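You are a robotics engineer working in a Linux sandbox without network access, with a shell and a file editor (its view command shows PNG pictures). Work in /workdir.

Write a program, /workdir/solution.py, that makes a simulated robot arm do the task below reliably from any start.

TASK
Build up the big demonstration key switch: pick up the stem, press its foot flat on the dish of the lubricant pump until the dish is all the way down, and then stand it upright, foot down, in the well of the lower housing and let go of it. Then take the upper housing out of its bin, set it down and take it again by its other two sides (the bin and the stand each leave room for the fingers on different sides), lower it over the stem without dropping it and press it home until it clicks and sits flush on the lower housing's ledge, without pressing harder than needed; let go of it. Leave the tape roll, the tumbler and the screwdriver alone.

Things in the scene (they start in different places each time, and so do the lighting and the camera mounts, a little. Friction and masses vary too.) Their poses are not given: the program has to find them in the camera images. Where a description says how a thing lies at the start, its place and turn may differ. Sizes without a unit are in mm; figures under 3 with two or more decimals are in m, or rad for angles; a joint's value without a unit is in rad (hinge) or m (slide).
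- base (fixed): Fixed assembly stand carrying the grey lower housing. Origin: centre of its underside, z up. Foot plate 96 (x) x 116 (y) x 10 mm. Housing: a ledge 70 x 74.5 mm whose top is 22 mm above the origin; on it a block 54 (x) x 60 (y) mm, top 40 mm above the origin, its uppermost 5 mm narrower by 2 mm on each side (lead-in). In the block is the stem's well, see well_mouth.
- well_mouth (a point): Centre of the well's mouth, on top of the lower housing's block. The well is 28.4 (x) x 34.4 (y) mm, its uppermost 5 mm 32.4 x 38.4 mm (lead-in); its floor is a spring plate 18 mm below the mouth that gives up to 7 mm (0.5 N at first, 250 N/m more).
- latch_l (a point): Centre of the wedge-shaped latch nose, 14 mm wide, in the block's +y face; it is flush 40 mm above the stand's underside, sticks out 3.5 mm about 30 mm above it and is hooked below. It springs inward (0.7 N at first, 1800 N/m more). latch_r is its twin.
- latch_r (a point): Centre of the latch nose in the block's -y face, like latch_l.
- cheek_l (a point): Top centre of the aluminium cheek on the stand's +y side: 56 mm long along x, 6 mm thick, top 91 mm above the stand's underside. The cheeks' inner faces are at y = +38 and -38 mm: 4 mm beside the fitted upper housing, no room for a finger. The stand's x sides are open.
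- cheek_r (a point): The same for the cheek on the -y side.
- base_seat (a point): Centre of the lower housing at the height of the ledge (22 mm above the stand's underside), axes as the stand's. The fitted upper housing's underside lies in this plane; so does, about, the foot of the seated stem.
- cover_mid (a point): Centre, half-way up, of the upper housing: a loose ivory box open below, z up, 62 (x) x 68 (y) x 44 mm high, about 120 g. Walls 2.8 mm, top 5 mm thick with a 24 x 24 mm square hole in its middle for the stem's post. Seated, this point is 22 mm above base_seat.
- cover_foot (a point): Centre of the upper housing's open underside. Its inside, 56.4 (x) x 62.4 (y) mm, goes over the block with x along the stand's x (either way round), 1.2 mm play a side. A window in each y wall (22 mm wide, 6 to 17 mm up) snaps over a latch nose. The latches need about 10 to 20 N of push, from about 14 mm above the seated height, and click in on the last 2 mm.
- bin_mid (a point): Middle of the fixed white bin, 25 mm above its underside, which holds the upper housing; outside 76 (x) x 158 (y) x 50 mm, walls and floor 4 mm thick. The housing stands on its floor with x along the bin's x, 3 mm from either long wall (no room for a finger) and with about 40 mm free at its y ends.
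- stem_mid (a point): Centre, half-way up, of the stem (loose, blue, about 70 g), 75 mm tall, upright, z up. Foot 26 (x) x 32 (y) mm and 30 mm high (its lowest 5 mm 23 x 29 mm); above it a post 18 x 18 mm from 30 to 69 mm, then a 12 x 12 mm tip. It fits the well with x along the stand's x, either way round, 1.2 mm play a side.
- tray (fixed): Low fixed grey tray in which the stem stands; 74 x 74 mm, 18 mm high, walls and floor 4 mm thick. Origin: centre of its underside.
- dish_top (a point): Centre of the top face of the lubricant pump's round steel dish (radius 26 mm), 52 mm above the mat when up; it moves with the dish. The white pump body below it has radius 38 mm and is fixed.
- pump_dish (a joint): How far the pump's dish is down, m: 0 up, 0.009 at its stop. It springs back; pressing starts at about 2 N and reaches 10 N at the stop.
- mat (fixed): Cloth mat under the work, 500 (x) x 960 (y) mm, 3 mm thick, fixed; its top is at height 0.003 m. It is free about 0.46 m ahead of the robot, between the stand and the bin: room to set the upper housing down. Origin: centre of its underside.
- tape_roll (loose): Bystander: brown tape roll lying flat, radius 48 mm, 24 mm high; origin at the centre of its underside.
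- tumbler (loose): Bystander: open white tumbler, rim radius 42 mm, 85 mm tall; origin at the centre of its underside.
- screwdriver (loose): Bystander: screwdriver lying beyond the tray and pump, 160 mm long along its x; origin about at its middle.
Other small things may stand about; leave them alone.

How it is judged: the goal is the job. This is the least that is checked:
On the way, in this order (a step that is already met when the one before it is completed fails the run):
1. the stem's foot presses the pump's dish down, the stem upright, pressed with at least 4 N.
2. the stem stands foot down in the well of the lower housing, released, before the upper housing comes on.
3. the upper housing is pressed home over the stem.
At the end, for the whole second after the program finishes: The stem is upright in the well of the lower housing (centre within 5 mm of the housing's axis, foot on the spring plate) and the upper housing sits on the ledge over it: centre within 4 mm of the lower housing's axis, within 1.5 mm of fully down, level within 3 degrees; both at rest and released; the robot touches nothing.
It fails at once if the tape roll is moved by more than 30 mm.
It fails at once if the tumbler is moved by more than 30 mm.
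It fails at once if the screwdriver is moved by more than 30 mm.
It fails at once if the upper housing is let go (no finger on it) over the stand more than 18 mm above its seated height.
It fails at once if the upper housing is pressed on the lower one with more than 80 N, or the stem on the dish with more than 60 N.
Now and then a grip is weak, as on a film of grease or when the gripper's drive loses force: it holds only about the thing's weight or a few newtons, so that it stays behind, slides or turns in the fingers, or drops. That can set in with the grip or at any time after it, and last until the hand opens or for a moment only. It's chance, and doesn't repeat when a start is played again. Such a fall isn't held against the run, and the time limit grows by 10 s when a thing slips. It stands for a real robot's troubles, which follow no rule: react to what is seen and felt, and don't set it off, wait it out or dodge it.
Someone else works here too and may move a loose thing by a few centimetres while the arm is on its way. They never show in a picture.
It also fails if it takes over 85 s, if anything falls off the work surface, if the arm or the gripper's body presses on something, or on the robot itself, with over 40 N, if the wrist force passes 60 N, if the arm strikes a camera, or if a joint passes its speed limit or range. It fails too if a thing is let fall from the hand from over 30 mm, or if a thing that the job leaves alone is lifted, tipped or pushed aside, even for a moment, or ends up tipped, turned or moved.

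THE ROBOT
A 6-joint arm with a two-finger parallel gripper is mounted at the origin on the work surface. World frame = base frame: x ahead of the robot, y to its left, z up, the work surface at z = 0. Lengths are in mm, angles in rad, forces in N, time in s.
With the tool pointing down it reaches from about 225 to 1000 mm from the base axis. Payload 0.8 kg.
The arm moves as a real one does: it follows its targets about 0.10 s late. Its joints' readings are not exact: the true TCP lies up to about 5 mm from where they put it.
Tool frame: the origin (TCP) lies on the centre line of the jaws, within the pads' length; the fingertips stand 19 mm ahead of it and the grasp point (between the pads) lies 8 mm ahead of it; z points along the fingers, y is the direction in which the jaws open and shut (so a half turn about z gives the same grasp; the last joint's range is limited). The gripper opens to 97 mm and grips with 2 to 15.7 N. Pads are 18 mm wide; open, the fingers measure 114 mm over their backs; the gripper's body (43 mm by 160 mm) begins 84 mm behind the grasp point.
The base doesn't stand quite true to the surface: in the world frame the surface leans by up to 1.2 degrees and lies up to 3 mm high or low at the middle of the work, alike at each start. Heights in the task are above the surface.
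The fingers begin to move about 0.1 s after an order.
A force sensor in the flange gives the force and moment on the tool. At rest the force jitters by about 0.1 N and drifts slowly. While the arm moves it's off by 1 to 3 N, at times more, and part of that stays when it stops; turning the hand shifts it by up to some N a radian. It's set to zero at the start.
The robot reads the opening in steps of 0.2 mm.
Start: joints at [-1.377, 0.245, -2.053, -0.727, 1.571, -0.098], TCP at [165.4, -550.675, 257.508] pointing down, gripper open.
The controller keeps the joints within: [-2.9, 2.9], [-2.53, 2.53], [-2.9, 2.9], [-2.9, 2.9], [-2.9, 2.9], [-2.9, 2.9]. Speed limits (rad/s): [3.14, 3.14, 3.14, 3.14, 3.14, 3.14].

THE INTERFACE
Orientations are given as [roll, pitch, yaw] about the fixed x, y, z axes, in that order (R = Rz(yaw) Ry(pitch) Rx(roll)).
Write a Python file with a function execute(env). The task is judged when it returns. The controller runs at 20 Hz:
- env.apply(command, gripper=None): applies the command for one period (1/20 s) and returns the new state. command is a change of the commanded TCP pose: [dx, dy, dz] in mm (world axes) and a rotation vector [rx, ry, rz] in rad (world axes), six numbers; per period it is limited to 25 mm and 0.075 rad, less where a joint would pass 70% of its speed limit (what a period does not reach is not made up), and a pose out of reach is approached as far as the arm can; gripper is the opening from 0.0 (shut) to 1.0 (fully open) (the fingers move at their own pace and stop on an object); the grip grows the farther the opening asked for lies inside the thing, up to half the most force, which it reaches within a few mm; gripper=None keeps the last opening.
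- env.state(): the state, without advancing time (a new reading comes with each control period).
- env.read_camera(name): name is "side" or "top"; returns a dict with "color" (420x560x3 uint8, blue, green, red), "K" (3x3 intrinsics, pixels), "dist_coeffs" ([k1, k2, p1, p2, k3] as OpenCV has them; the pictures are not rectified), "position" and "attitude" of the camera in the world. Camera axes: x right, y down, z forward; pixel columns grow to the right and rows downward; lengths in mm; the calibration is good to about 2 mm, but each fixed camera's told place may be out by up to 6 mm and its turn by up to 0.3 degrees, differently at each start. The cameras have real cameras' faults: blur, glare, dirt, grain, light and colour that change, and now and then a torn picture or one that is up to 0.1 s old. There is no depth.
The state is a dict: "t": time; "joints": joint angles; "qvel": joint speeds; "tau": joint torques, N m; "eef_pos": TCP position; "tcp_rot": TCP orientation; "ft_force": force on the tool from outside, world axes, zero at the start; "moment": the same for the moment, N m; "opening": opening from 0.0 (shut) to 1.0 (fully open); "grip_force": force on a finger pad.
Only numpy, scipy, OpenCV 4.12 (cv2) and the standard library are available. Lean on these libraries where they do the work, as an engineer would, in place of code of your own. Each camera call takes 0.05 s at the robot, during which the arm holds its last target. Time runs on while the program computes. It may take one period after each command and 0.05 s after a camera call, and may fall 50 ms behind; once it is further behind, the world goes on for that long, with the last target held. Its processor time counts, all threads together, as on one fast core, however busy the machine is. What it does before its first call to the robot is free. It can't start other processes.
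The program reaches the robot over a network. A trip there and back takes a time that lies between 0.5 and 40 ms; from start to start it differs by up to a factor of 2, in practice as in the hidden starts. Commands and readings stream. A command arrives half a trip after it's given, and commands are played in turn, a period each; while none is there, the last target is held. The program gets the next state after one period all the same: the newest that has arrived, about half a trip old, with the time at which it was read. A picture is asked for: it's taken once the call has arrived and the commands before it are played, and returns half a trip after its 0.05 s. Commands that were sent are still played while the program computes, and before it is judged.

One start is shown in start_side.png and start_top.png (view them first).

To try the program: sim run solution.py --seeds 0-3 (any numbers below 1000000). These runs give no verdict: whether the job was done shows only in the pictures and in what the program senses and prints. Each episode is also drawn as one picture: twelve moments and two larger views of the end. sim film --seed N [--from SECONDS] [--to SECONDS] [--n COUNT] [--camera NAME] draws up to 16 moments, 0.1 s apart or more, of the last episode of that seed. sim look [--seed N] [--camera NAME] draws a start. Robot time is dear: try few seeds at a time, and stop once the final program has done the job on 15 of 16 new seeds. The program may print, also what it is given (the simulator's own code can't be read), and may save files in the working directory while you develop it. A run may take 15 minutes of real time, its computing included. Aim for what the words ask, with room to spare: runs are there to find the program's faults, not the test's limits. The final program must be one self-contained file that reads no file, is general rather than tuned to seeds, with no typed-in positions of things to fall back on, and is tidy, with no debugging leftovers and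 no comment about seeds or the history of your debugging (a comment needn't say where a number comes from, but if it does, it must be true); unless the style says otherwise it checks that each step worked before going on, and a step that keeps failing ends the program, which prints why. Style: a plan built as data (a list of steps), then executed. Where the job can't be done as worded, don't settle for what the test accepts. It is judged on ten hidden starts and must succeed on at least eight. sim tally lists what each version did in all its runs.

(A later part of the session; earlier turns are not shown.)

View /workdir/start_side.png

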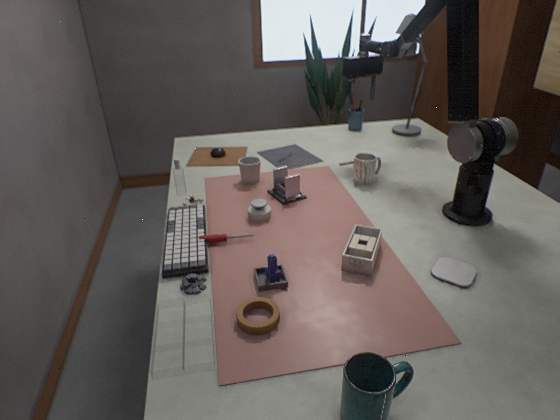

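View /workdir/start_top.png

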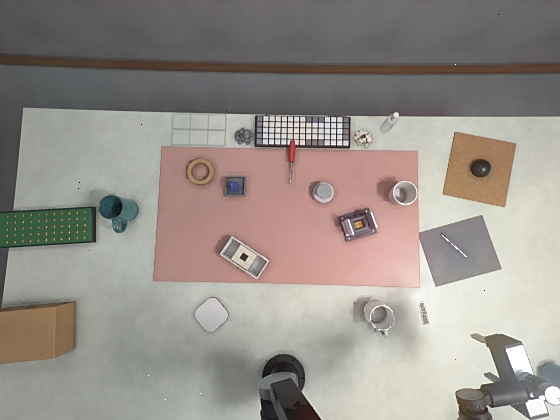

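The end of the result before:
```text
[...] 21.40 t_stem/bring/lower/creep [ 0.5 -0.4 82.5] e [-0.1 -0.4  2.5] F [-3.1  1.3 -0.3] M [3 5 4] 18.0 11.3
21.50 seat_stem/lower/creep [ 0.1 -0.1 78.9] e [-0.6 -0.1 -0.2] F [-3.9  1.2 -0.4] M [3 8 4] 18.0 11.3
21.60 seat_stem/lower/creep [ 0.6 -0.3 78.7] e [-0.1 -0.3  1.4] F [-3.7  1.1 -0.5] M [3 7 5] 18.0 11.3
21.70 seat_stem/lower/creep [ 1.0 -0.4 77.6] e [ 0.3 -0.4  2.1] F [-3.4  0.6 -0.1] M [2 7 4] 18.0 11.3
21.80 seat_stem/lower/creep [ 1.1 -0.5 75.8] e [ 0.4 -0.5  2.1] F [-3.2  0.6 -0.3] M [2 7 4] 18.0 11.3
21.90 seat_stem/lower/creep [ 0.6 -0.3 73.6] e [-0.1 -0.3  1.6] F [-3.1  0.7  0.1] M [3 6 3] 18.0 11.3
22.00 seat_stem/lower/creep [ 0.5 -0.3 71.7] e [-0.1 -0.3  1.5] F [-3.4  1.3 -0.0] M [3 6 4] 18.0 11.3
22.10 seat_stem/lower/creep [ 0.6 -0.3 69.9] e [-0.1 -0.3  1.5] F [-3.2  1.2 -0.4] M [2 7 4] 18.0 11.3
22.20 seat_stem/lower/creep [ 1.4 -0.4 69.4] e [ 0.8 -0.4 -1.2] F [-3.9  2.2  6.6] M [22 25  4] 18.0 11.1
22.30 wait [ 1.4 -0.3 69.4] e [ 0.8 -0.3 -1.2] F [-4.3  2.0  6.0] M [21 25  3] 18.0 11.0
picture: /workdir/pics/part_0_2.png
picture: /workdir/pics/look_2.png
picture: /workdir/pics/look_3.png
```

View /workdir/pics/part_0_2.png

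```bash
cd /workdir; cat > dev/crop.py <<'E'
import sys,pickle,numpy as np,glob,os
sys.path.insert(0,'.')
from solution import *
rows=[]
for key in sys.argv[1:]:
    d=pickle.load(open('data/run_%s.pkl'%key,'rb'))
    r=[]
    for n in('top','side'):
        im=[p for p in d['pics'] if p[1]==n][-1][2]['color'];u=Camera(**d['cams'][n]).project(d['scene']['stand'][:3]+[0,0,50])
        r.append(cv2.resize(cv2.getRectSubPix(im,(70,70),tuple(map(float,u))),None,fx=6,fy=6,interpolation=cv2.INTER_CUBIC))
    rows.append(np.hstack(r))
cv2.imwrite('/tmp/a.png',np.vstack(rows))
E
python3 dev/crop.py 465820 455423; ls -lt data | head -12;  python3 -c "
import cv2,numpy as np
cv2.imwrite('/tmp/b.png',np.hstack([cv2.imread('pics/look_%d.png'%i) for i in (2,3)]))"
```

View /tmp/a.png

View /tmp/b.png

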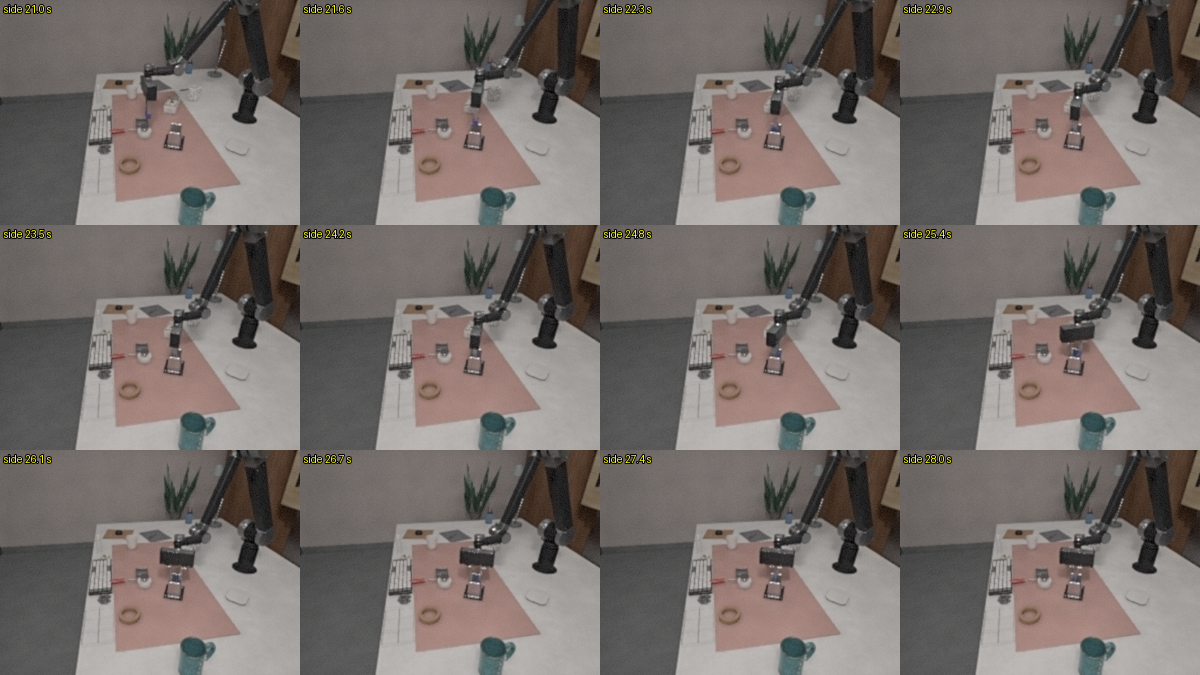

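```text
total 91568
-rw-r--r-- 1 agent agent 6163606 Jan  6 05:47 run_491368.pkl
-rw-r--r-- 1 agent agent 6164521 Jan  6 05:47 run_464176.pkl
-rw-r--r-- 1 agent agent 9464274 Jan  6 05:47 run_450936.pkl
-rw-r--r-- 1 agent agent 4235966 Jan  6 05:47 run_486231.pkl
-rw-r--r-- 1 agent agent 6217920 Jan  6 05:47 run_471584.pkl
-rw-r--r-- 1 agent agent 9538392 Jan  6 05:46 run_455423.pkl
-rw-r--r-- 1 agent agent 6159434 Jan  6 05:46 run_478859.pkl
-rw-r--r-- 1 agent agent 9525384 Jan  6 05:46 run_465820.pkl
-rw-r--r-- 1 agent agent 6140461 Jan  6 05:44 run_454328.pkl
-rw-r--r-- 1 agent agent 7539221 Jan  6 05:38 e1_1799213932354744870.pkl
-rw-r--r-- 1 agent agent 5648347 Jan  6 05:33 cap_1799213612372966794.pkl
```

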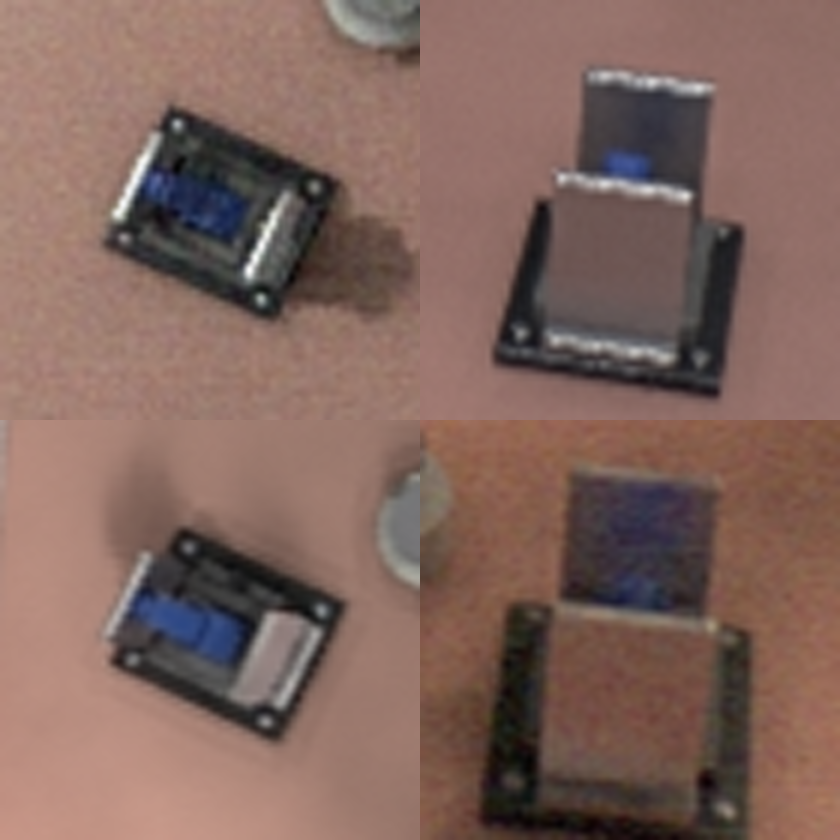

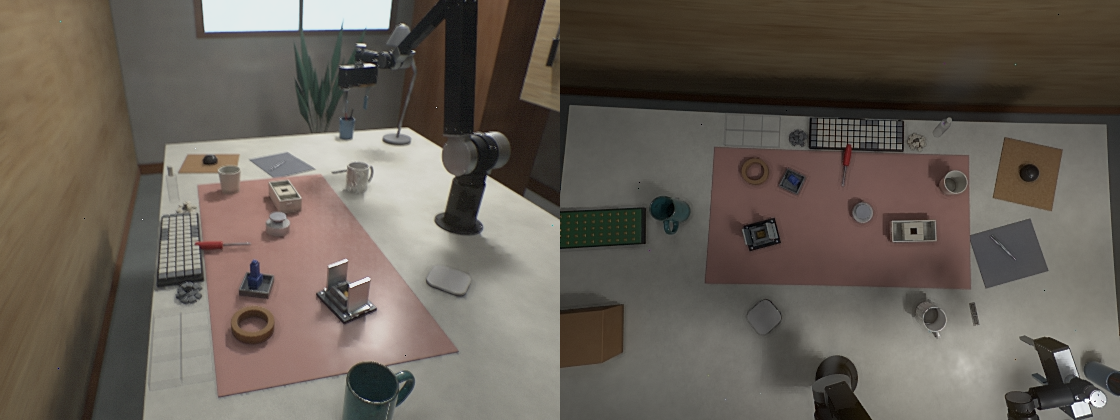

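```bash
cd /workdir; cat > dev/reg.py <<'E'
import sys,pickle,numpy as np,glob
sys.path.insert(0,'.')
import solution as S
from solution import *
np.set_printoptions(precision=2,suppress=True,linewidth=200)
d=pickle.load(open('data/run_486231.pkl','rb'))
ims={n:np.median([p[2]['color'] for p in d['pics'] if p[1]==n],0).astype(np.float32) for n in('top','side')}
cams={n:Camera.as_told([p[2] for p in d['pics'] if p[1]==n][0]) for n in ims}
c,y=rough_mat_pose(cams['top'],ims['top']);print(c,np.degrees(y))
o=S.least_squares
def ls(*a,**k):
    r=o(*a,**k);print(r.x,np.median(abs(r.fun)),r.nfev);return r
S.least_squares=ls
try: register(cams,ims)
except Failed: pass
cv2.imwrite('/tmp/a.png',np.vstack([np.hstack([p[2]['color'] for p in d['pics'] if p[1]==n]) for n in ims]))
E
python3 dev/reg.py
```

View /tmp/a.png

```text
[1203.27    3.62] -0.12615203857421875
[1212.77    3.19    0.99   -0.02   -0.01   -0.01  -11.09   -1.52    0.46   -0.      0.01   -0.     11.08    1.52    1.55    0.     -0.      0.01] 1.5416786365693151 6
[1212.47   -1.82    1.11   -0.01   -0.01   -0.01  -12.19   -2.12    0.21   -0.      0.01    0.     12.18    2.13    1.69    0.     -0.      0.01] 1.1475110688827301 6
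[1211.18    0.81    1.83   -0.01    0.     -0.01  -11.98   -1.87   -1.26   -0.      0.01    0.     11.97    1.87    2.43    0.     -0.      0.01] 0.8183364276690122 6
```

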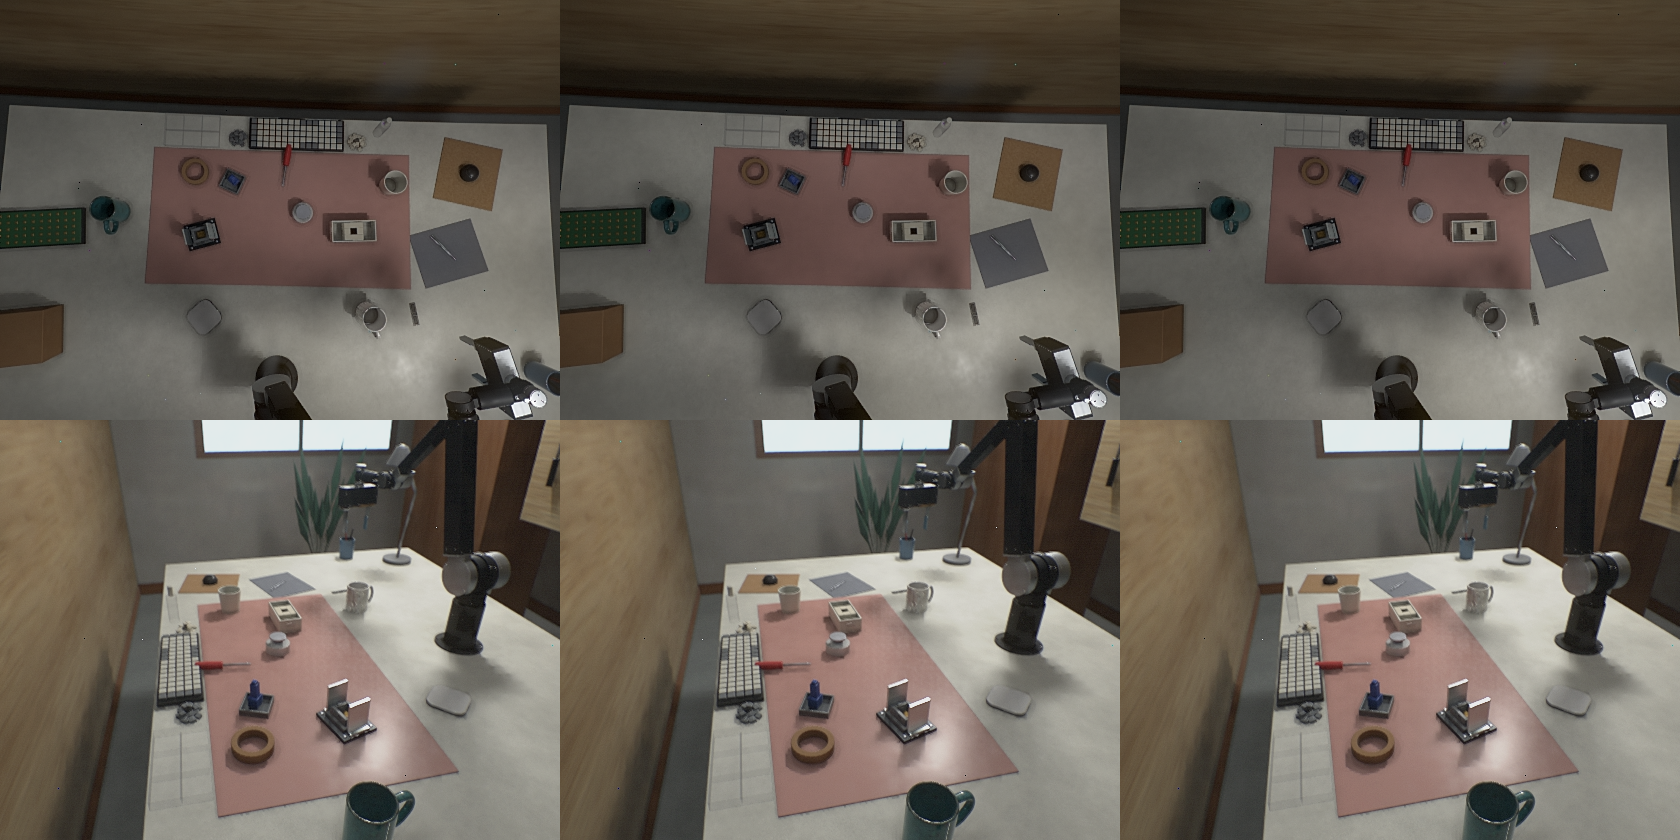

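```bash
cd /workdir; python3 - <<'E'
s=open('solution.py').read()
def rep(a,b):
    global s
    assert s.count(a)>=1,a
    s=s.replace(a,b)
def between(a,b,new):
    global s
    i=s.index(a);j=s.index(b,i) if b else len(s)
    s=s[:i]+new+s[j:]
between("def rough_mat_pose","def mat_edges",'''def rough_mat_centre(cam, image):
    """Where a red rectangle of the mat's size fits the top picture best, within the arm's reach."""
    _, g, r = cv2.split(cv2.GaussianBlur(image, (0, 0), 1.5))
    cell, border = 5.0, 8
    grid = np.stack(np.meshgrid(np.arange(0, 1100, cell), np.arange(-800, 800, cell), [0], indexing="ij"), -1)[:, :, 0]
    red = sample(np.clip((r - g) / (r + g + 10), 0, 0.12), cam.project(grid))
    template = np.pad(np.ones((MAT_SIZE / cell).astype(int), np.float32), border)
    _, score, _, (j, i) = cv2.minMaxLoc(cv2.matchTemplate(red, template, cv2.TM_CCOEFF_NORMED))
    if score < 0.3:
        raise Failed("the mat is not in the top picture")
    return grid[i + border, j + border, :2] + (MAT_SIZE - cell) / 2


''')
rep('''    centre, yaw = rough_mat_pose(cams["top"], images["top"])
    start = np.r_[centre, 3.0, 0, 0, yaw, np.zeros(12)]''','''    start = np.r_[rough_mat_centre(cams["top"], images["top"]), 3.0, np.zeros(15)]''')
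rep('''box(12, 12, 69, 75, BLUE),
''','''box(12, 12, 69, 75, BLUE),
    # on its side, with the origin under the shoulder and the post along x
    "lying stem": box(30, 29, 0, 29, BLUE, cx=-15) + box(39, 18, 5, 24, BLUE, cx=19.5) + box(6, 12, 8, 21, BLUE, cx=42),
''')
rep("for z in (58, 62, 66, 70)]","for z in (66, 69, 72)]")
rep("FINGER_THICKNESS = 8.5\n","FINGER_THICKNESS = 8.5\nSENSOR_LEVER = 0.18             # m from the force sensor to the fingertips\n")
rep("STEM_HEIGHT = (26.0, 32.0), 18.0, 30.0, 75.0\n","STEM_HEIGHT = (26.0, 32.0), 18.0, 30.0, 75.0\nSTEM_GRIP = STEM_SHOULDER + 3   # fingertips above the stem's underside\n")
between("def best_of","def blueness",'''def best_of(views, scenes, names):
    """The one of several scenes, differing in the named things, that explains the views best."""
    costs = np.zeros(len(scenes))
    for view in views:
        sketch = Sketch(view, scenes, names)
        sketch.frame(scenes)
        for k, scene in enumerate(scenes):
            sketch.list_faces(scene)
            costs[k] += sketch.compare(scene)
    return scenes[costs.argmin()]


def fit_turned(views, scene, name, turns):
    """Fit a thing whose yaw may be out by about any of the given turns."""
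    return fit(views, best_of(views, [moved(scene, name, [0, 0, 0, a]) for a in turns], [name]), [name])


''')
rep("def __init__(self, view, scene, names, margin=6):","def __init__(self, view, scenes, names, margin=6):")
rep("corners_of(n, scene[n]) for n in names]","corners_of(n, scene[n]) for scene in scenes for n in names if n in scene]")
rep("        self.list_faces(scene)\n\n    def list_faces","        self.list_faces(scenes[0])\n\n    def list_faces")
rep("Sketch(view, scene, names) for view","Sketch(view, [scene], names) for view")
rep("self.unloaded = 0.0\n","self.unloaded = np.zeros(3)\n")
rep('''        self.force = self.R.T @ state["ft_force"]
''','''        self.force = self.R.T @ state["ft_force"]
        moment = self.R.T @ state["moment"]
        # sideways forces at the fingertips show far more cleanly in the moment
        self.contact = np.array([-moment[1] / SENSOR_LEVER, moment[0] / SENSOR_LEVER, self.force[2]])
''')
between("    def press(","    def finger_touch",'''    def ease(self, z, speed, enough):
        """Move up or down toward z until enough() turns true, yielding to sideways forces."""
        stride = np.sign(z - self.target[2]) * speed * PERIOD
        while not enough() and (z - self.target[2]) * stride > 0:
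            sideways = (self.contact - self.unloaded)[:2]
            give = 0.06 * (sideways - np.clip(sideways, -0.2, 0.2))
            self.step(self.target + np.r_[np.clip(give, -0.5, 0.5), stride, 0, 0])

''')
rep("Take the present upward force as no load","Take the present forces as no load")
rep("readings.append(self.force[2])\n        self.unloaded = np.mean(readings)","readings.append(self.contact)\n        self.unloaded = np.mean(readings, 0)")
rep("self.force[2] - self.unloaded\n","self.contact[2] - self.unloaded[2]\n")
between("# ================================================================ the job",None,'''# ================================================================ the job
class Job:
    """What is known of the scene, and the steps of the work."""

    def __init__(self, env):
        self.env = env
        self.arm = self.cams = self.heights = None
        self.scene = {}                     # poses as the cameras see them
        self.shift = np.zeros(3)            # from there to where the arm finds them
        self.stand = None                   # pose as felt
        self.in_hand = None                 # the carried part's underside from the fingertips, in the hand's axes
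        self.stem_jaws = 0.0                # direction of the jaws in the carried stem's frame
        self.upset = False                  # a step has failed, and the part's whereabouts are in doubt
        self.greased = self.stem_seated = self.cover_on = False

    # ------------------------------------------------------------ looking
    def picture(self, name, count=3):
        """The camera as told, and the median of a few shots, which outvotes a torn one."""
        shots = [self.env.read_camera(name) for _ in range(count)]
        return View(Camera.as_told(shots[0]), np.median([s["color"] for s in shots], 0).astype(np.float32))

    def view(self, name, count=3):
        return View(self.cams[name], self.picture(name, count).image)

    def map_heights(self, tints):
        """How high things stand on GRID. Whatever is not recognised counts as tall as the cheeks."""
        top = self.cams["top"]
        unlike = cv2.GaussianBlur(plan_view(top, tints, 0)[..., 1], (0, 0), 1.0)
        self.heights = np.where((unlike > 0.55) | ~ON_MAT, CHEEK_TOP, 0.0)
        for name, height in (("tray", 18), ("pump", DISH_TOP), ("bin", BIN_HEIGHT), ("stand", SEAT + STEM_HEIGHT)):
            corners = corners_of(name, self.scene[name])
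            hidden = np.vstack([corners, top.on_plane(top.project(corners))])
            cells = ((hidden[:, :2] - GRID[0, 0]) / CELL).round().astype(np.int32)
            area = cv2.fillConvexPoly(np.zeros(unlike.shape, np.uint8), cv2.convexHull(cells[:, ::-1].copy()), 1)
            self.heights[cv2.dilate(area, np.ones((7, 7), np.uint8)) > 0] = height

    def free_spot(self, radius, *close_to):
        """A place on the mat that is bare to about that radius, as near the given things as may be."""
        room = cv2.distanceTransform((self.heights == 0).astype(np.uint8), cv2.DIST_L2, 5) * CELL
        cost = 50 * np.maximum(radius - room, 0)
        cost += sum(np.linalg.norm(GRID - self.scene[name][:2], axis=2) for name in close_to)
        best = np.unravel_index(cost.argmin(), cost.shape)
        if room[best] < 0.7 * radius:
            raise Failed("there is no free place on the mat")
        return np.r_[GRID[best], 0] + self.shift

    def ground(self, point):
        """Height of what a part standing at point stands on."""
        for name, size, z in (("tray", (66, 66), FLOOR), ("bin", BIN_INSIDE, FLOOR),
                              ("pump", (44, 44), DISH_TOP), ("stand", (24, 24), SEAT)):
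            pose = self.scene[name]
            if (np.abs(rot_z(-pose[3])[:2, :2] @ (point[:2] - pose[:2])) < np.array(size) / 2).all():
                return z
        return 0.0

    def is_still_there(self, name):
        """Check from the side, with the hand waiting above it, that a part has not been moved."""
        shows = shows_stem if name == "stem" else shows_cover
        for count in (1, 3):
            side = self.view("side", count)
            pose = fit([side], self.scene, [name], rounds=4)[name]
            if shows(side, pose) and np.linalg.norm((pose - self.scene[name])[:2]) < 6:
                return True
        return False

    def post_is_up(self):
        """Whether the stem's post is seen standing where the well would hold it."""
        return shows_stem(self.view("side"), self.scene["stand"] + [0, 0, SEAT, 0])

    def look_around(self, name):
        """Take the arm out of both cameras' way; returns their views and where on GRID the part may be."""
        arm = self.arm
        last = self.scene[name]
        aside = max(arm.bearing(last) - 0.55, arm.bearing(arm.base + arm.R.T @ START_TCP))
        point = np.r_[(arm.base + 480 * heading(aside))[:2], 200]
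        self.travel(point, np.clip(arm.yaw, aside - WRIST_RANGE, aside + WRIST_RANGE))
        arm.wait(0.2)
        return [self.view("top"), self.view("side")], near(last, 220)

    def find_stem(self):
        views, allowed = self.look_around("stem")
        pose = np.r_[blue_spot(views[0], allowed), 0, 0]
        pose[2] = self.ground(pose)
        rest = {name: p for name, p in self.scene.items() if "stem" not in name}
        upright = fit_turned(views, fit(views, {**rest, "stem": pose}, ["stem"], rounds=4), "stem", HALF_TURN)
        lying = fit_turned(views, {**rest, "lying stem": pose}, "lying stem", 2 * HALF_TURN)
        if best_of(views, [upright, lying], ["stem", "lying stem"]) is upright:
            self.scene = upright
            self.stem_seated = self.greased and upright["stem"][2] == SEAT
        else:
            self.scene = {**rest, "stem": lying["lying stem"], "lying stem": lying["lying stem"]}

    def find_cover(self):
        views, allowed = self.look_around("cover")
        stand = self.scene["stand"]
        on_stand = {**self.scene, "cover": stand + [0, 0, BLOCK_TOP - 4, 0]}
        if is_bright_top(views[0], on_stand["cover"]):
            self.scene, self.cover_on = on_stand, True
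            return
        plan = plan_view(views[0].cam, tints_of(views[0]), COVER_HEIGHT)
        allowed &= ~near(self.scene["pump"], 40) & ~near(stand, 40)
        pose = search(plan, [("cover", 0)], HALF_TURN[:6], allowed)[1]
        pose[2] = self.ground(pose)
        self.scene = fit_turned(views, fit(views, {**self.scene, "cover": pose}, ["cover"]), "cover", [0, np.pi / 2])
        if not shows_cover(views[0], self.scene["cover"]):
            raise Failed("the cover is not seen standing upright")

    # ------------------------------------------------------------ moving
    def felt(self, name):
        """Where the arm will find a thing that the cameras have placed."""
        return self.scene[name] + np.r_[self.shift, 0]

    def travel(self, point, yaw):
        """Take the fingertips to point, or as near above it as clears whatever stands on the way."""
        arm = self.arm
        z = SEAT + STEM_HEIGHT
        if self.in_hand is not None:
            way = np.linspace(arm.target[:2], point[:2], 40) - self.shift[:2]
            i, j = np.clip(((way - GRID[0, 0]) / CELL).astype(int), 0, np.array(self.heights.shape) - 1).T
            z = cv2.dilate(self.heights, np.ones((41, 41), np.uint8))[i, j].max() - self.in_hand[2]
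        z += self.shift[2] + 20
        arm.follow(np.r_[arm.target[:2], max(z, arm.target[2])], np.r_[point[:2], max(z, point[2]), yaw])

    def hover_over(self, name, jaws, gap, every=np.pi):
        """Bring the hand above a loose part and return its pose; fails if the part has been moved."""
        pose = self.felt(name)
        self.arm.gap = gap
        height = STEM_HEIGHT + 36 if name == "stem" else COVER_HEIGHT + 67
        self.travel(pose[:3] + height * UP, self.arm.yaw_for(pose, pose[3] + jaws, every))
        if not self.is_still_there(name):
            raise Failed(f"the {name} is not where it was")
        return pose

    def reach_down(self, z, rims, what):
        """Lower the empty fingers to z, slowly past the heights of rims they could land on."""
        arm = self.arm
        for rim in rims:
            if arm.target[2] > rim + 12:
                arm.rise_to(rim + 7)
            if arm.lower(max(rim - 6, z), 25, arm.finger_touch()) is not None:
                raise Failed(f"a finger landed on {what}")
        arm.rise_to(z)

    def take(self, underside, *widths):
        """Grip a part and note how it sits; the jaws centre it in their own direction."""
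        arm = self.arm
        arm.settle(1.0)
        width = arm.grip(*widths)
        self.in_hand = rot_z(-arm.yaw) @ (underside - arm.tip) * [1, 0, 1]
        return width

    def bring(self, underside, yaw):
        """Carry the part to 10 mm above the given place; returns the fingertips' height with it there."""
        arm = self.arm
        hand = underside - rot_z(yaw) @ self.in_hand
        self.travel(hand + 10 * UP, yaw)
        arm.tare()
        arm.lower(hand[2] + 10, 70, arm.load_over(4.5))
        return hand[2]

    def let_go(self, name, z, clearance):
        """Open the hand around a part whose underside is at z, and note where it stands."""
        arm = self.arm
        place = np.r_[(arm.tip + rot_z(arm.yaw) @ self.in_hand)[:2], z]
        self.scene[name] = np.r_[place - self.shift, arm.yaw]
        self.in_hand = None
        arm.set_gap(min(arm.width + clearance, FULL_OPENING))

    def put_down(self, name, spot, yaw, leeway=9):
        arm = self.arm
        if arm.lower(self.bring(spot, yaw) - leeway, 16, arm.load_over(2.5)) is None:
            raise Failed(f"the mat was not felt under the {name}")
        self.let_go(name, spot[2], 24)

    def clear_hand(self, name=None):
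        """After a failure: stand the part on the mat if it is still in the fingers, and draw the hand up."""
        arm = self.arm
        arm.held = None
        arm.wait(0.3)
        if self.in_hand is not None:
            self.scene[name][:2] = (arm.tip - self.shift)[:2]
            if arm.width > (10 if name == "stem" else 55):
                arm.held = arm.width
                self.in_hand[2] -= 20       # it may have slid down
                self.put_down(name, self.free_spot(72, name), arm.yaw, leeway=35)
        self.in_hand = None
        arm.set_gap(min(max(arm.width + 10, arm.gap), FULL_OPENING))
        above = np.r_[arm.target[:2], max(arm.target[2], DISH_TOP + STEM_HEIGHT + 20)]
        arm.follow(above, np.r_[above, arm.yaw, 0])

    # ------------------------------------------------------------ steps
    def survey(self):
        told = {name: self.picture(name) for name in ("top", "side")}
        R, p, self.cams = register({n: v.cam for n, v in told.items()}, {n: v.image for n, v in told.items()})
        views = [View(self.cams[name], told[name].image) for name in told]
        tints = tints_of(views[0])
        groups = [([("stand", 0)], 20, HALF_TURN), ([("bin", 0), ("cover", FLOOR)], 48, HALF_TURN),
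                  ([("pump", 0)], 40, [0]), ([("tray", 0), ("stem", FLOOR)], 20, HALF_TURN[:7])]
        scene, allowed = {}, ON_MAT.copy()
        for parts, height, yaws in groups:
            score, pose = search(plan_view(views[0].cam, tints, height), parts, yaws, allowed)
            if score < 0.5:
                raise Failed(f"the {parts[0][0]} is not in the top picture")
            scene.update({name: pose + [0, 0, z, 0] for name, z in parts})
            allowed &= ~near(pose, 65)
        scene["stem"][:2] = blue_spot(views[0], near(scene["tray"], 45))
        for parts, _, _ in groups:
            scene = fit(views, scene, [name for name, _ in parts])
        self.scene = fit_turned(views, scene, "stem", HALF_TURN)
        self.map_heights(tints)
        self.arm = Arm(self.env, R, p)

    def feel_stand(self):
        """Touch one cheek on its inside, its ends and its top."""
        arm = self.arm
        stand = self.scene["stand"].copy()
        stand[3] = (stand[3] + np.pi / 2) % np.pi - np.pi / 2
        x_axis, y_axis = heading(stand[3]), heading(stand[3] + np.pi / 2)
        depth = CHEEK_TOP - 16

        if self.upset:
            self.clear_hand()
        arm.gap = 0.0
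        self.travel(local(stand, [0, 14, depth]), arm.yaw_for(stand, stand[3]))
        arm.rise_to(depth)
        touch = arm.creep(local(stand, [0, 48, depth]), 20, arm.finger_touch())
        if touch is None:
            raise Failed("no cheek was felt beside the fingers")
        stand[:3] += y_axis * ((touch - stand[:3]) @ y_axis + PAD_WIDTH / 2 - CHEEK_INSIDE)

        arm.follow(local(stand, [0, 23, depth]))
        arm.set_gap(CHEEK_LENGTH + 32)
        arm.follow(local(stand, [0, CHEEK_MIDDLE, depth]))
        arm.tare()
        arm.set_gap(0.0)
        arm.wait(0.1)
        if not CHEEK_LENGTH - 1.5 < arm.width < CHEEK_LENGTH + 28:
            raise Failed("the cheek's ends were not felt")
        drawn = np.sign((arm.contact - arm.unloaded) @ x_axis)  # a finger touching alone draws the hand to the middle
        stand[:3] += x_axis * ((arm.tip - stand[:3]) @ x_axis + drawn * (arm.width - CHEEK_LENGTH) / 2)

        arm.gap = arm.width + 8
        arm.wait(0.15)
        arm.follow(local(stand, [0, CHEEK_MIDDLE, CHEEK_TOP + 16]))
        arm.set_gap(CHEEK_LENGTH - 16)
        touch = arm.lower(CHEEK_TOP - 14, 14, arm.finger_touch())
        if touch is None:
            raise Failed("the cheek's top was not felt")
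        stand[2] = touch[2] - CHEEK_TOP
        self.stand, self.shift = stand, stand[:3] - self.scene["stand"][:3]

    def recover_stem(self):
        self.clear_hand("stem")
        self.find_stem()

    def stand_stem_up(self):
        """Lay the fallen stem in a roomy place, take its post at a slant, and swing it upright."""
        arm = self.arm
        stem = self.felt("lying stem")
        del self.scene["lying stem"]
        arm.gap = 56
        yaw = arm.yaw_for(stem, stem[3] + np.pi / 2)
        side = np.sign(np.cos(yaw - stem[3]))               # whether the post points along the hand's x or against it
        self.travel(local(stem, [-4, 0, 60]), yaw)
        arm.rise_to(stem[2] + 60)
        arm.lower(stem[2] + 7, 25, arm.finger_touch())
        self.take(stem[:3], *STEM_FOOT, STEM_POST)

        spot = self.free_spot(125, "stem")
        self.put_down("stem", spot, arm.yaw_for(spot, arm.bearing(spot)), leeway=15)
        yaw, slant = arm.yaw, side * np.pi / 4
        post = self.felt("stem")[:3] + 15 * side * heading(yaw) + 11 * UP
        arm.follow(arm.target[:3] + 20 * UP, np.r_[post + 16 * UP, yaw, slant])
        arm.lower(post[2], 25, arm.finger_touch())
        self.take(post - 15 * UP, STEM_POST)
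        self.in_hand = np.array([-3.5 * side, 0, -STEM_SHOULDER - 15])
        arm.follow(post + 55 * UP, np.r_[post + 50 * UP, yaw, -slant])
        arm.tare()
        if arm.lower(spot[2] + STEM_SHOULDER + 3, 14, arm.load_over(2.5)) is None:
            raise Failed("the mat was not felt under the stem")
        self.let_go("stem", spot[2], 28)
        self.clear_hand()

    def regrip_post(self, stem):
        """Turn the open hand a quarter and grip the post of a stem that the jaws have just centred."""
        arm = self.arm
        arm.follow(np.r_[stem + STEM_GRIP * UP, arm.yaw_for(stem, arm.yaw)])
        self.take(stem, STEM_POST)
        self.stem_jaws += np.pi / 2

    def take_stem(self):
        """Squeeze the foot, which centres it and tells its long side from its short; then grip the post."""
        arm = self.arm
        stem = self.hover_over("stem", np.pi / 2, 64, every=np.pi / 2)
        self.reach_down(stem[2] + 20, [stem[2] + STEM_HEIGHT, stem[2] + STEM_SHOULDER - 3], "the stem")
        arm.settle(1.5)
        self.stem_jaws = 0.0 if arm.grip(*STEM_FOOT) == STEM_FOOT[0] else np.pi / 2
        centre = np.r_[arm.tip[:2], stem[2]]
        arm.set_gap(52)
        self.regrip_post(centre)

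    def grease_stem(self):
        """Press the dish down to its stop. That may tilt the stem in the fingers, so grip it afresh on the dish."""
        arm = self.arm
        dish = self.felt("pump")[:3] + DISH_TOP * UP
        stop = self.bring(dish, arm.yaw) - DISH_TRAVEL
        arm.ease(stop - 18, 16, arm.load_over(7))
        arm.ease(stop - 18, 9, arm.load_over(12))
        arm.wait(0.3)
        height = arm.tip[2] - (dish[2] - DISH_TRAVEL + STEM_SHOULDER)
        if arm.load() < 11.5 or not -5 < height < 40:
            raise Failed(f"the dish took {arm.load():.0f} N, {height:.0f} mm above its stop")
        self.greased = True
        up = arm.tip[2] + DISH_TRAVEL
        arm.ease(up + 10, 20, lambda: arm.load() < 1.5 or arm.tip[2] > up - 2)
        self.let_go("stem", dish[2], 34)
        self.regrip_post(self.felt("stem")[:3])

    def seat_stem(self):
        """Lower the foot into the well, onto the spring plate, and let go."""
        arm = self.arm
        yaw = arm.yaw_for(self.stand, self.stand[3] + self.stem_jaws)
        seat = self.bring(local(self.stand, [0, 0, BLOCK_TOP]), yaw) - BLOCK_TOP + SEAT
        arm.lower(seat - 1, 18, arm.load_over(4))
        if arm.tip[2] > seat + 4:
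            raise Failed(f"the stem caught {arm.tip[2] - seat:.1f} mm above its seat")
        self.let_go("stem", self.stand[2] + SEAT, 16)
        arm.rise_to(self.stand[2] + SEAT + STEM_HEIGHT + 30)
        if not self.post_is_up():
            raise Failed("the stem is not seen upright in the well")
        self.stem_seated = True

    def recover_cover(self):
        self.clear_hand("cover")
        self.find_cover()

    def take_cover(self):
        """Grip the cover by its y sides, where the bin leaves room."""
        arm = self.arm
        cover = self.hover_over("cover", np.pi / 2, COVER_SIZE[1] + 24)
        self.reach_down(cover[2] + COVER_GRIP, [cover[2] + COVER_HEIGHT], "the cover or the bin")
        self.take(cover[:3], COVER_SIZE[1])

    def set_cover_down(self):
        spot = self.free_spot(72, "stand", "stand", "cover")
        self.put_down("cover", spot, self.arm.yaw_for(spot, self.stand[3] + np.pi / 2))

    def retake_cover(self):
        """Grip the cover by its x sides, where the stand leaves room."""
        arm, cover = self.arm, self.felt("cover")
        above = cover[:3] + (COVER_HEIGHT + 10) * UP
        arm.follow(above, np.r_[above, arm.yaw_for(cover, cover[3])])
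        self.reach_down(cover[2] + COVER_GRIP, [cover[2] + COVER_HEIGHT], "the cover")
        self.take(cover[:3], COVER_SIZE[0])

    def lower_cover(self):
        """Lower the cover over the stem until the latches carry it, and let go."""
        arm = self.arm
        yaw = arm.yaw_for(self.stand, self.stand[3])
        seat = self.bring(local(self.stand, [0, 0, SEAT + STEM_HEIGHT]), yaw) - STEM_HEIGHT
        if arm.lower(seat + BLOCK_TOP - SEAT + 6, 35, arm.load_over(4)) is None:
            arm.ease(seat + 4, 12, arm.load_over(5))
        height = arm.tip[2] - seat
        # a cover that has slid in the fingers lands early, but then the post stands out of it
        if height > 15.5 and not self.post_is_up():
            raise Failed(f"the cover caught {height:.1f} mm above its seat")
        self.let_go("cover", self.stand[2] + BLOCK_TOP - 4, 10)
        self.cover_on = True

    def press_cover(self):
        """Push on the cover's top, a fingertip either side of the post, until it is down on the ledge."""
        arm = self.arm
        seated = local(self.stand, [0, 0, SEAT + COVER_HEIGHT])
        if self.upset:
            self.recentre_cover()
        arm.follow(seated + 22 * UP)
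        arm.set_gap(36)
        arm.tare()
        arm.ease(seated[2] - 8, 12, lambda: arm.load() > (4 if arm.tip[2] < seated[2] + 0.6 else 30))
        height = arm.tip[2] - seated[2]
        if abs(height) > 1.0 or arm.load() < 4:
            raise Failed(f"the push ended at {arm.load():.0f} N, {height:.1f} mm above the seated height")

    def recentre_cover(self):
        """Squeeze a cover that lies over the stem by its x sides, on the stand's axis."""
        arm = self.arm
        top = local(self.stand, [0, 0, BLOCK_TOP + COVER_HEIGHT])
        arm.gap = COVER_SIZE[0] + 22
        self.travel(top + 30 * UP, arm.yaw_for(top, self.stand[3]))
        self.reach_down(top[2] - 26, [top[2] + 12, top[2]], "the cover")
        arm.settle()
        arm.grip(COVER_SIZE[0])
        arm.set_gap(COVER_SIZE[0] + 10)

    def withdraw(self):
        self.arm.rise_to(self.stand[2] + SEAT + STEM_HEIGHT + 50)
        if not self.post_is_up():
            raise Failed("the stem's post is not seen standing out of the cover")


# ================================================================ the plan
# A step is run if `needed` says so. If it fails, the plan goes back to the step `resume`.
Step = namedtuple("Step", "action resume needed", defaults=[lambda job: True])
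MOST_FAILURES = 4               # of one step

PLAN = [
    Step(Job.survey, Job.survey),
    Step(Job.feel_stand, Job.feel_stand),
    Step(Job.recover_stem, Job.recover_stem, lambda job: job.upset),
    Step(Job.stand_stem_up, Job.recover_stem, lambda job: "lying stem" in job.scene),
    Step(Job.take_stem, Job.recover_stem, lambda job: not job.stem_seated),
    Step(Job.grease_stem, Job.recover_stem, lambda job: not job.greased),
    Step(Job.seat_stem, Job.recover_stem, lambda job: not job.stem_seated),
    Step(Job.recover_cover, Job.recover_cover, lambda job: job.upset),
    Step(Job.take_cover, Job.recover_cover, lambda job: not job.cover_on),
    Step(Job.set_cover_down, Job.recover_cover, lambda job: not job.cover_on),
    Step(Job.retake_cover, Job.recover_cover, lambda job: not job.cover_on),
    Step(Job.lower_cover, Job.recover_cover, lambda job: not job.cover_on),
    Step(Job.recentre_cover, Job.recentre_cover, lambda job: job.arm.tip[2] > job.stand[2] + SEAT + STEM_HEIGHT or job.upset),
    Step(Job.press_cover, Job.recentre_cover),
    Step(Job.withdraw, Job.withdraw),
]


def execute(env):
    job, failures, at = Job(env), Counter(), 0
    while at < len(PLAN):
        step = PLAN[at]
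        name = step.action.__name__.replace("_", " ")
        try:
            if step.needed(job):
                step.action(job)
                job.upset = False
            at += 1
        except Failed as why:
            print(f"{env.state()['t']:.1f} s: {name} failed: {why}")
            failures[name] += 1
            if failures[name] >= MOST_FAILURES:
                print(f"giving up: {name} keeps failing")
                return
            job.upset = True
            at = [s.action for s in PLAN].index(step.resume)
    print(f"{env.state()['t']:.1f} s: the switch is assembled")
''')
rep("        if self.upset:\n            self.recentre_cover()\n","")
rep('''for s in MAT_SIZE), indexing="ij"), -1)
''','''for s in MAT_SIZE), indexing="ij"), -1)
ON_MAT = (np.abs(GRID) < MAT_SIZE / 2).all(2)
HALF_TURN = np.arange(15) * np.pi / 15
''')
rep("HALF_TURN[:6]","HALF_TURN[:8]");rep("HALF_TURN[:7]","HALF_TURN[:8]")
rep("def shows_stem",'''def blue_spot(top, allowed):
    """Middle of the bluest stem-sized patch in the top view."""
    blue = cv2.GaussianBlur(plan_view(top.cam, blueness(top.image), 30), (0, 0), 2.0)
    _, peak, _, (j, i) = cv2.minMaxLoc(blue, allowed.astype(np.uint8))
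    if peak < 0.04:
        raise Failed("the stem is not in the top picture")
    return GRID[(blue >= 0.4 * peak) & near(GRID[i, j], 60)].mean(0)


def shows_stem''')
rep("# ================================================================ arm",'''def is_bright_top(top, pose):
    """Whether the top view is as bright as the cover's top, not as dark as the stand, where pose puts the cover."""
    points = local(pose, [np.c_[rectangle(46, 30), np.full(4, COVER_HEIGHT)]])
    return np.median(sample(tints_of(top)[..., 0], top.cam.project(points))) > 0.15


# ================================================================ arm''')
open('solution.py','w').write(s)
E
time sh dev/run.sh 2,4,7-12
```

```text
seed 2: ran (49.77 s, 1.01 s of it while the program computed)
  peaks (forces smoothed over 0.04 s; joint_speed as a share of its limit): {'wrist_N': 17.72, 'joint_speed': 0.61}
  printed:
    48.5 s: the switch is assembled
    log 465820 shift [-3.9 -2.5  3.5]
seed 4: ran (53.18 s, 0.84 s of it while the program computed)
  peaks (forces smoothed over 0.04 s; joint_speed as a share of its limit): {'wrist_N': 16.67, 'joint_speed': 0.46}
  printed:
    51.9 s: the switch is assembled
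    log 455423 shift [5.1 2.3 5.6]
seed 7: ran (49.33 s, 0.93 s of it while the program computed)
  peaks (forces smoothed over 0.04 s; joint_speed as a share of its limit): {'wrist_N': 16.26, 'joint_speed': 0.44}
  printed:
    48.0 s: the switch is assembled
    log 450936 shift [-0.1 -2.6  4. ]
seed 8: ran (51.01 s, 0.97 s of it while the program computed)
  peaks (forces smoothed over 0.04 s; joint_speed as a share of its limit): {'wrist_N': 18.81, 'joint_speed': 0.5}
  printed:
    49.7 s: the switch is assembled
    log 486231 shift [3.9 4.7 2.5]
seed 9: ran (79.63 s, 2.28 s of it while the program computed)
  peaks (forces smoothed over 0.04 s; joint_speed as a share of its limit): {'wrist_N': 16.73, 'joint_speed': 0.54}
  printed:
    15.0 s: grease stem failed: the part has left the fingers
    37.3 s: seat stem failed: the stem caught 8.0 mm above its seat
    78.3 s: the switch is assembled
    log 464749 shift [-2.3 -5.1  6.4]
seed 10: ran (70.18 s, 1.27 s of it while the program computed)
  peaks (forces smoothed over 0.04 s; joint_speed as a share of its limit): {'wrist_N': 17.23, 'joint_speed': 0.59}
  printed:
    27.4 s: seat stem failed: the stem caught 5.9 mm above its seat
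    68.8 s: the switch is assembled
    log 491253 shift [ 3.5 -2.4  3.6]
seed 11: ran (83.33 s, 2.41 s of it while the program computed)
  peaks (forces smoothed over 0.04 s; joint_speed as a share of its limit): {'wrist_N': 12.89, 'joint_speed': 0.44}
  printed:
    22.5 s: grease stem failed: the dish took -0 N, -16 mm above its stop
    42.3 s: grease stem failed: the dish took 0 N, -16 mm above its stop
    62.2 s: grease stem failed: the dish took 1 N, -15 mm above its stop
    82.0 s: grease stem failed: the dish took 1 N, -16 mm above its stop
    giving up: grease stem keeps failing
    log 461413 shift [2.6 2.4 2.1]
seed 12: ran (49.96 s, 1.17 s of it while the program computed)
  peaks (forces smoothed over 0.04 s; joint_speed as a share of its limit): {'wrist_N': 17.92, 'joint_speed': 0.44}
  printed:
    48.6 s: the switch is assembled
    log 473835 shift [ 1.  -5.1  3.1]
seed 2 drawn, picture: /workdir/pics/film_23_2.png
seed 4 drawn, picture: /workdir/pics/film_23_4.png
seed 7 drawn, picture: /workdir/pics/film_23_7.png
seed 8 drawn, picture: /workdir/pics/film_23_8.png
seed 9 drawn, picture: /workdir/pics/film_23_9.png
seed 10 drawn, picture: /workdir/pics/film_23_10.png
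seed 11 drawn, picture: /workdir/pics/film_23_11.png
seed 12 drawn, picture: /workdir/pics/film_23_12.png
8 run

real	2m45.564s
user	0m0.055s
sys	0m0.004s
```

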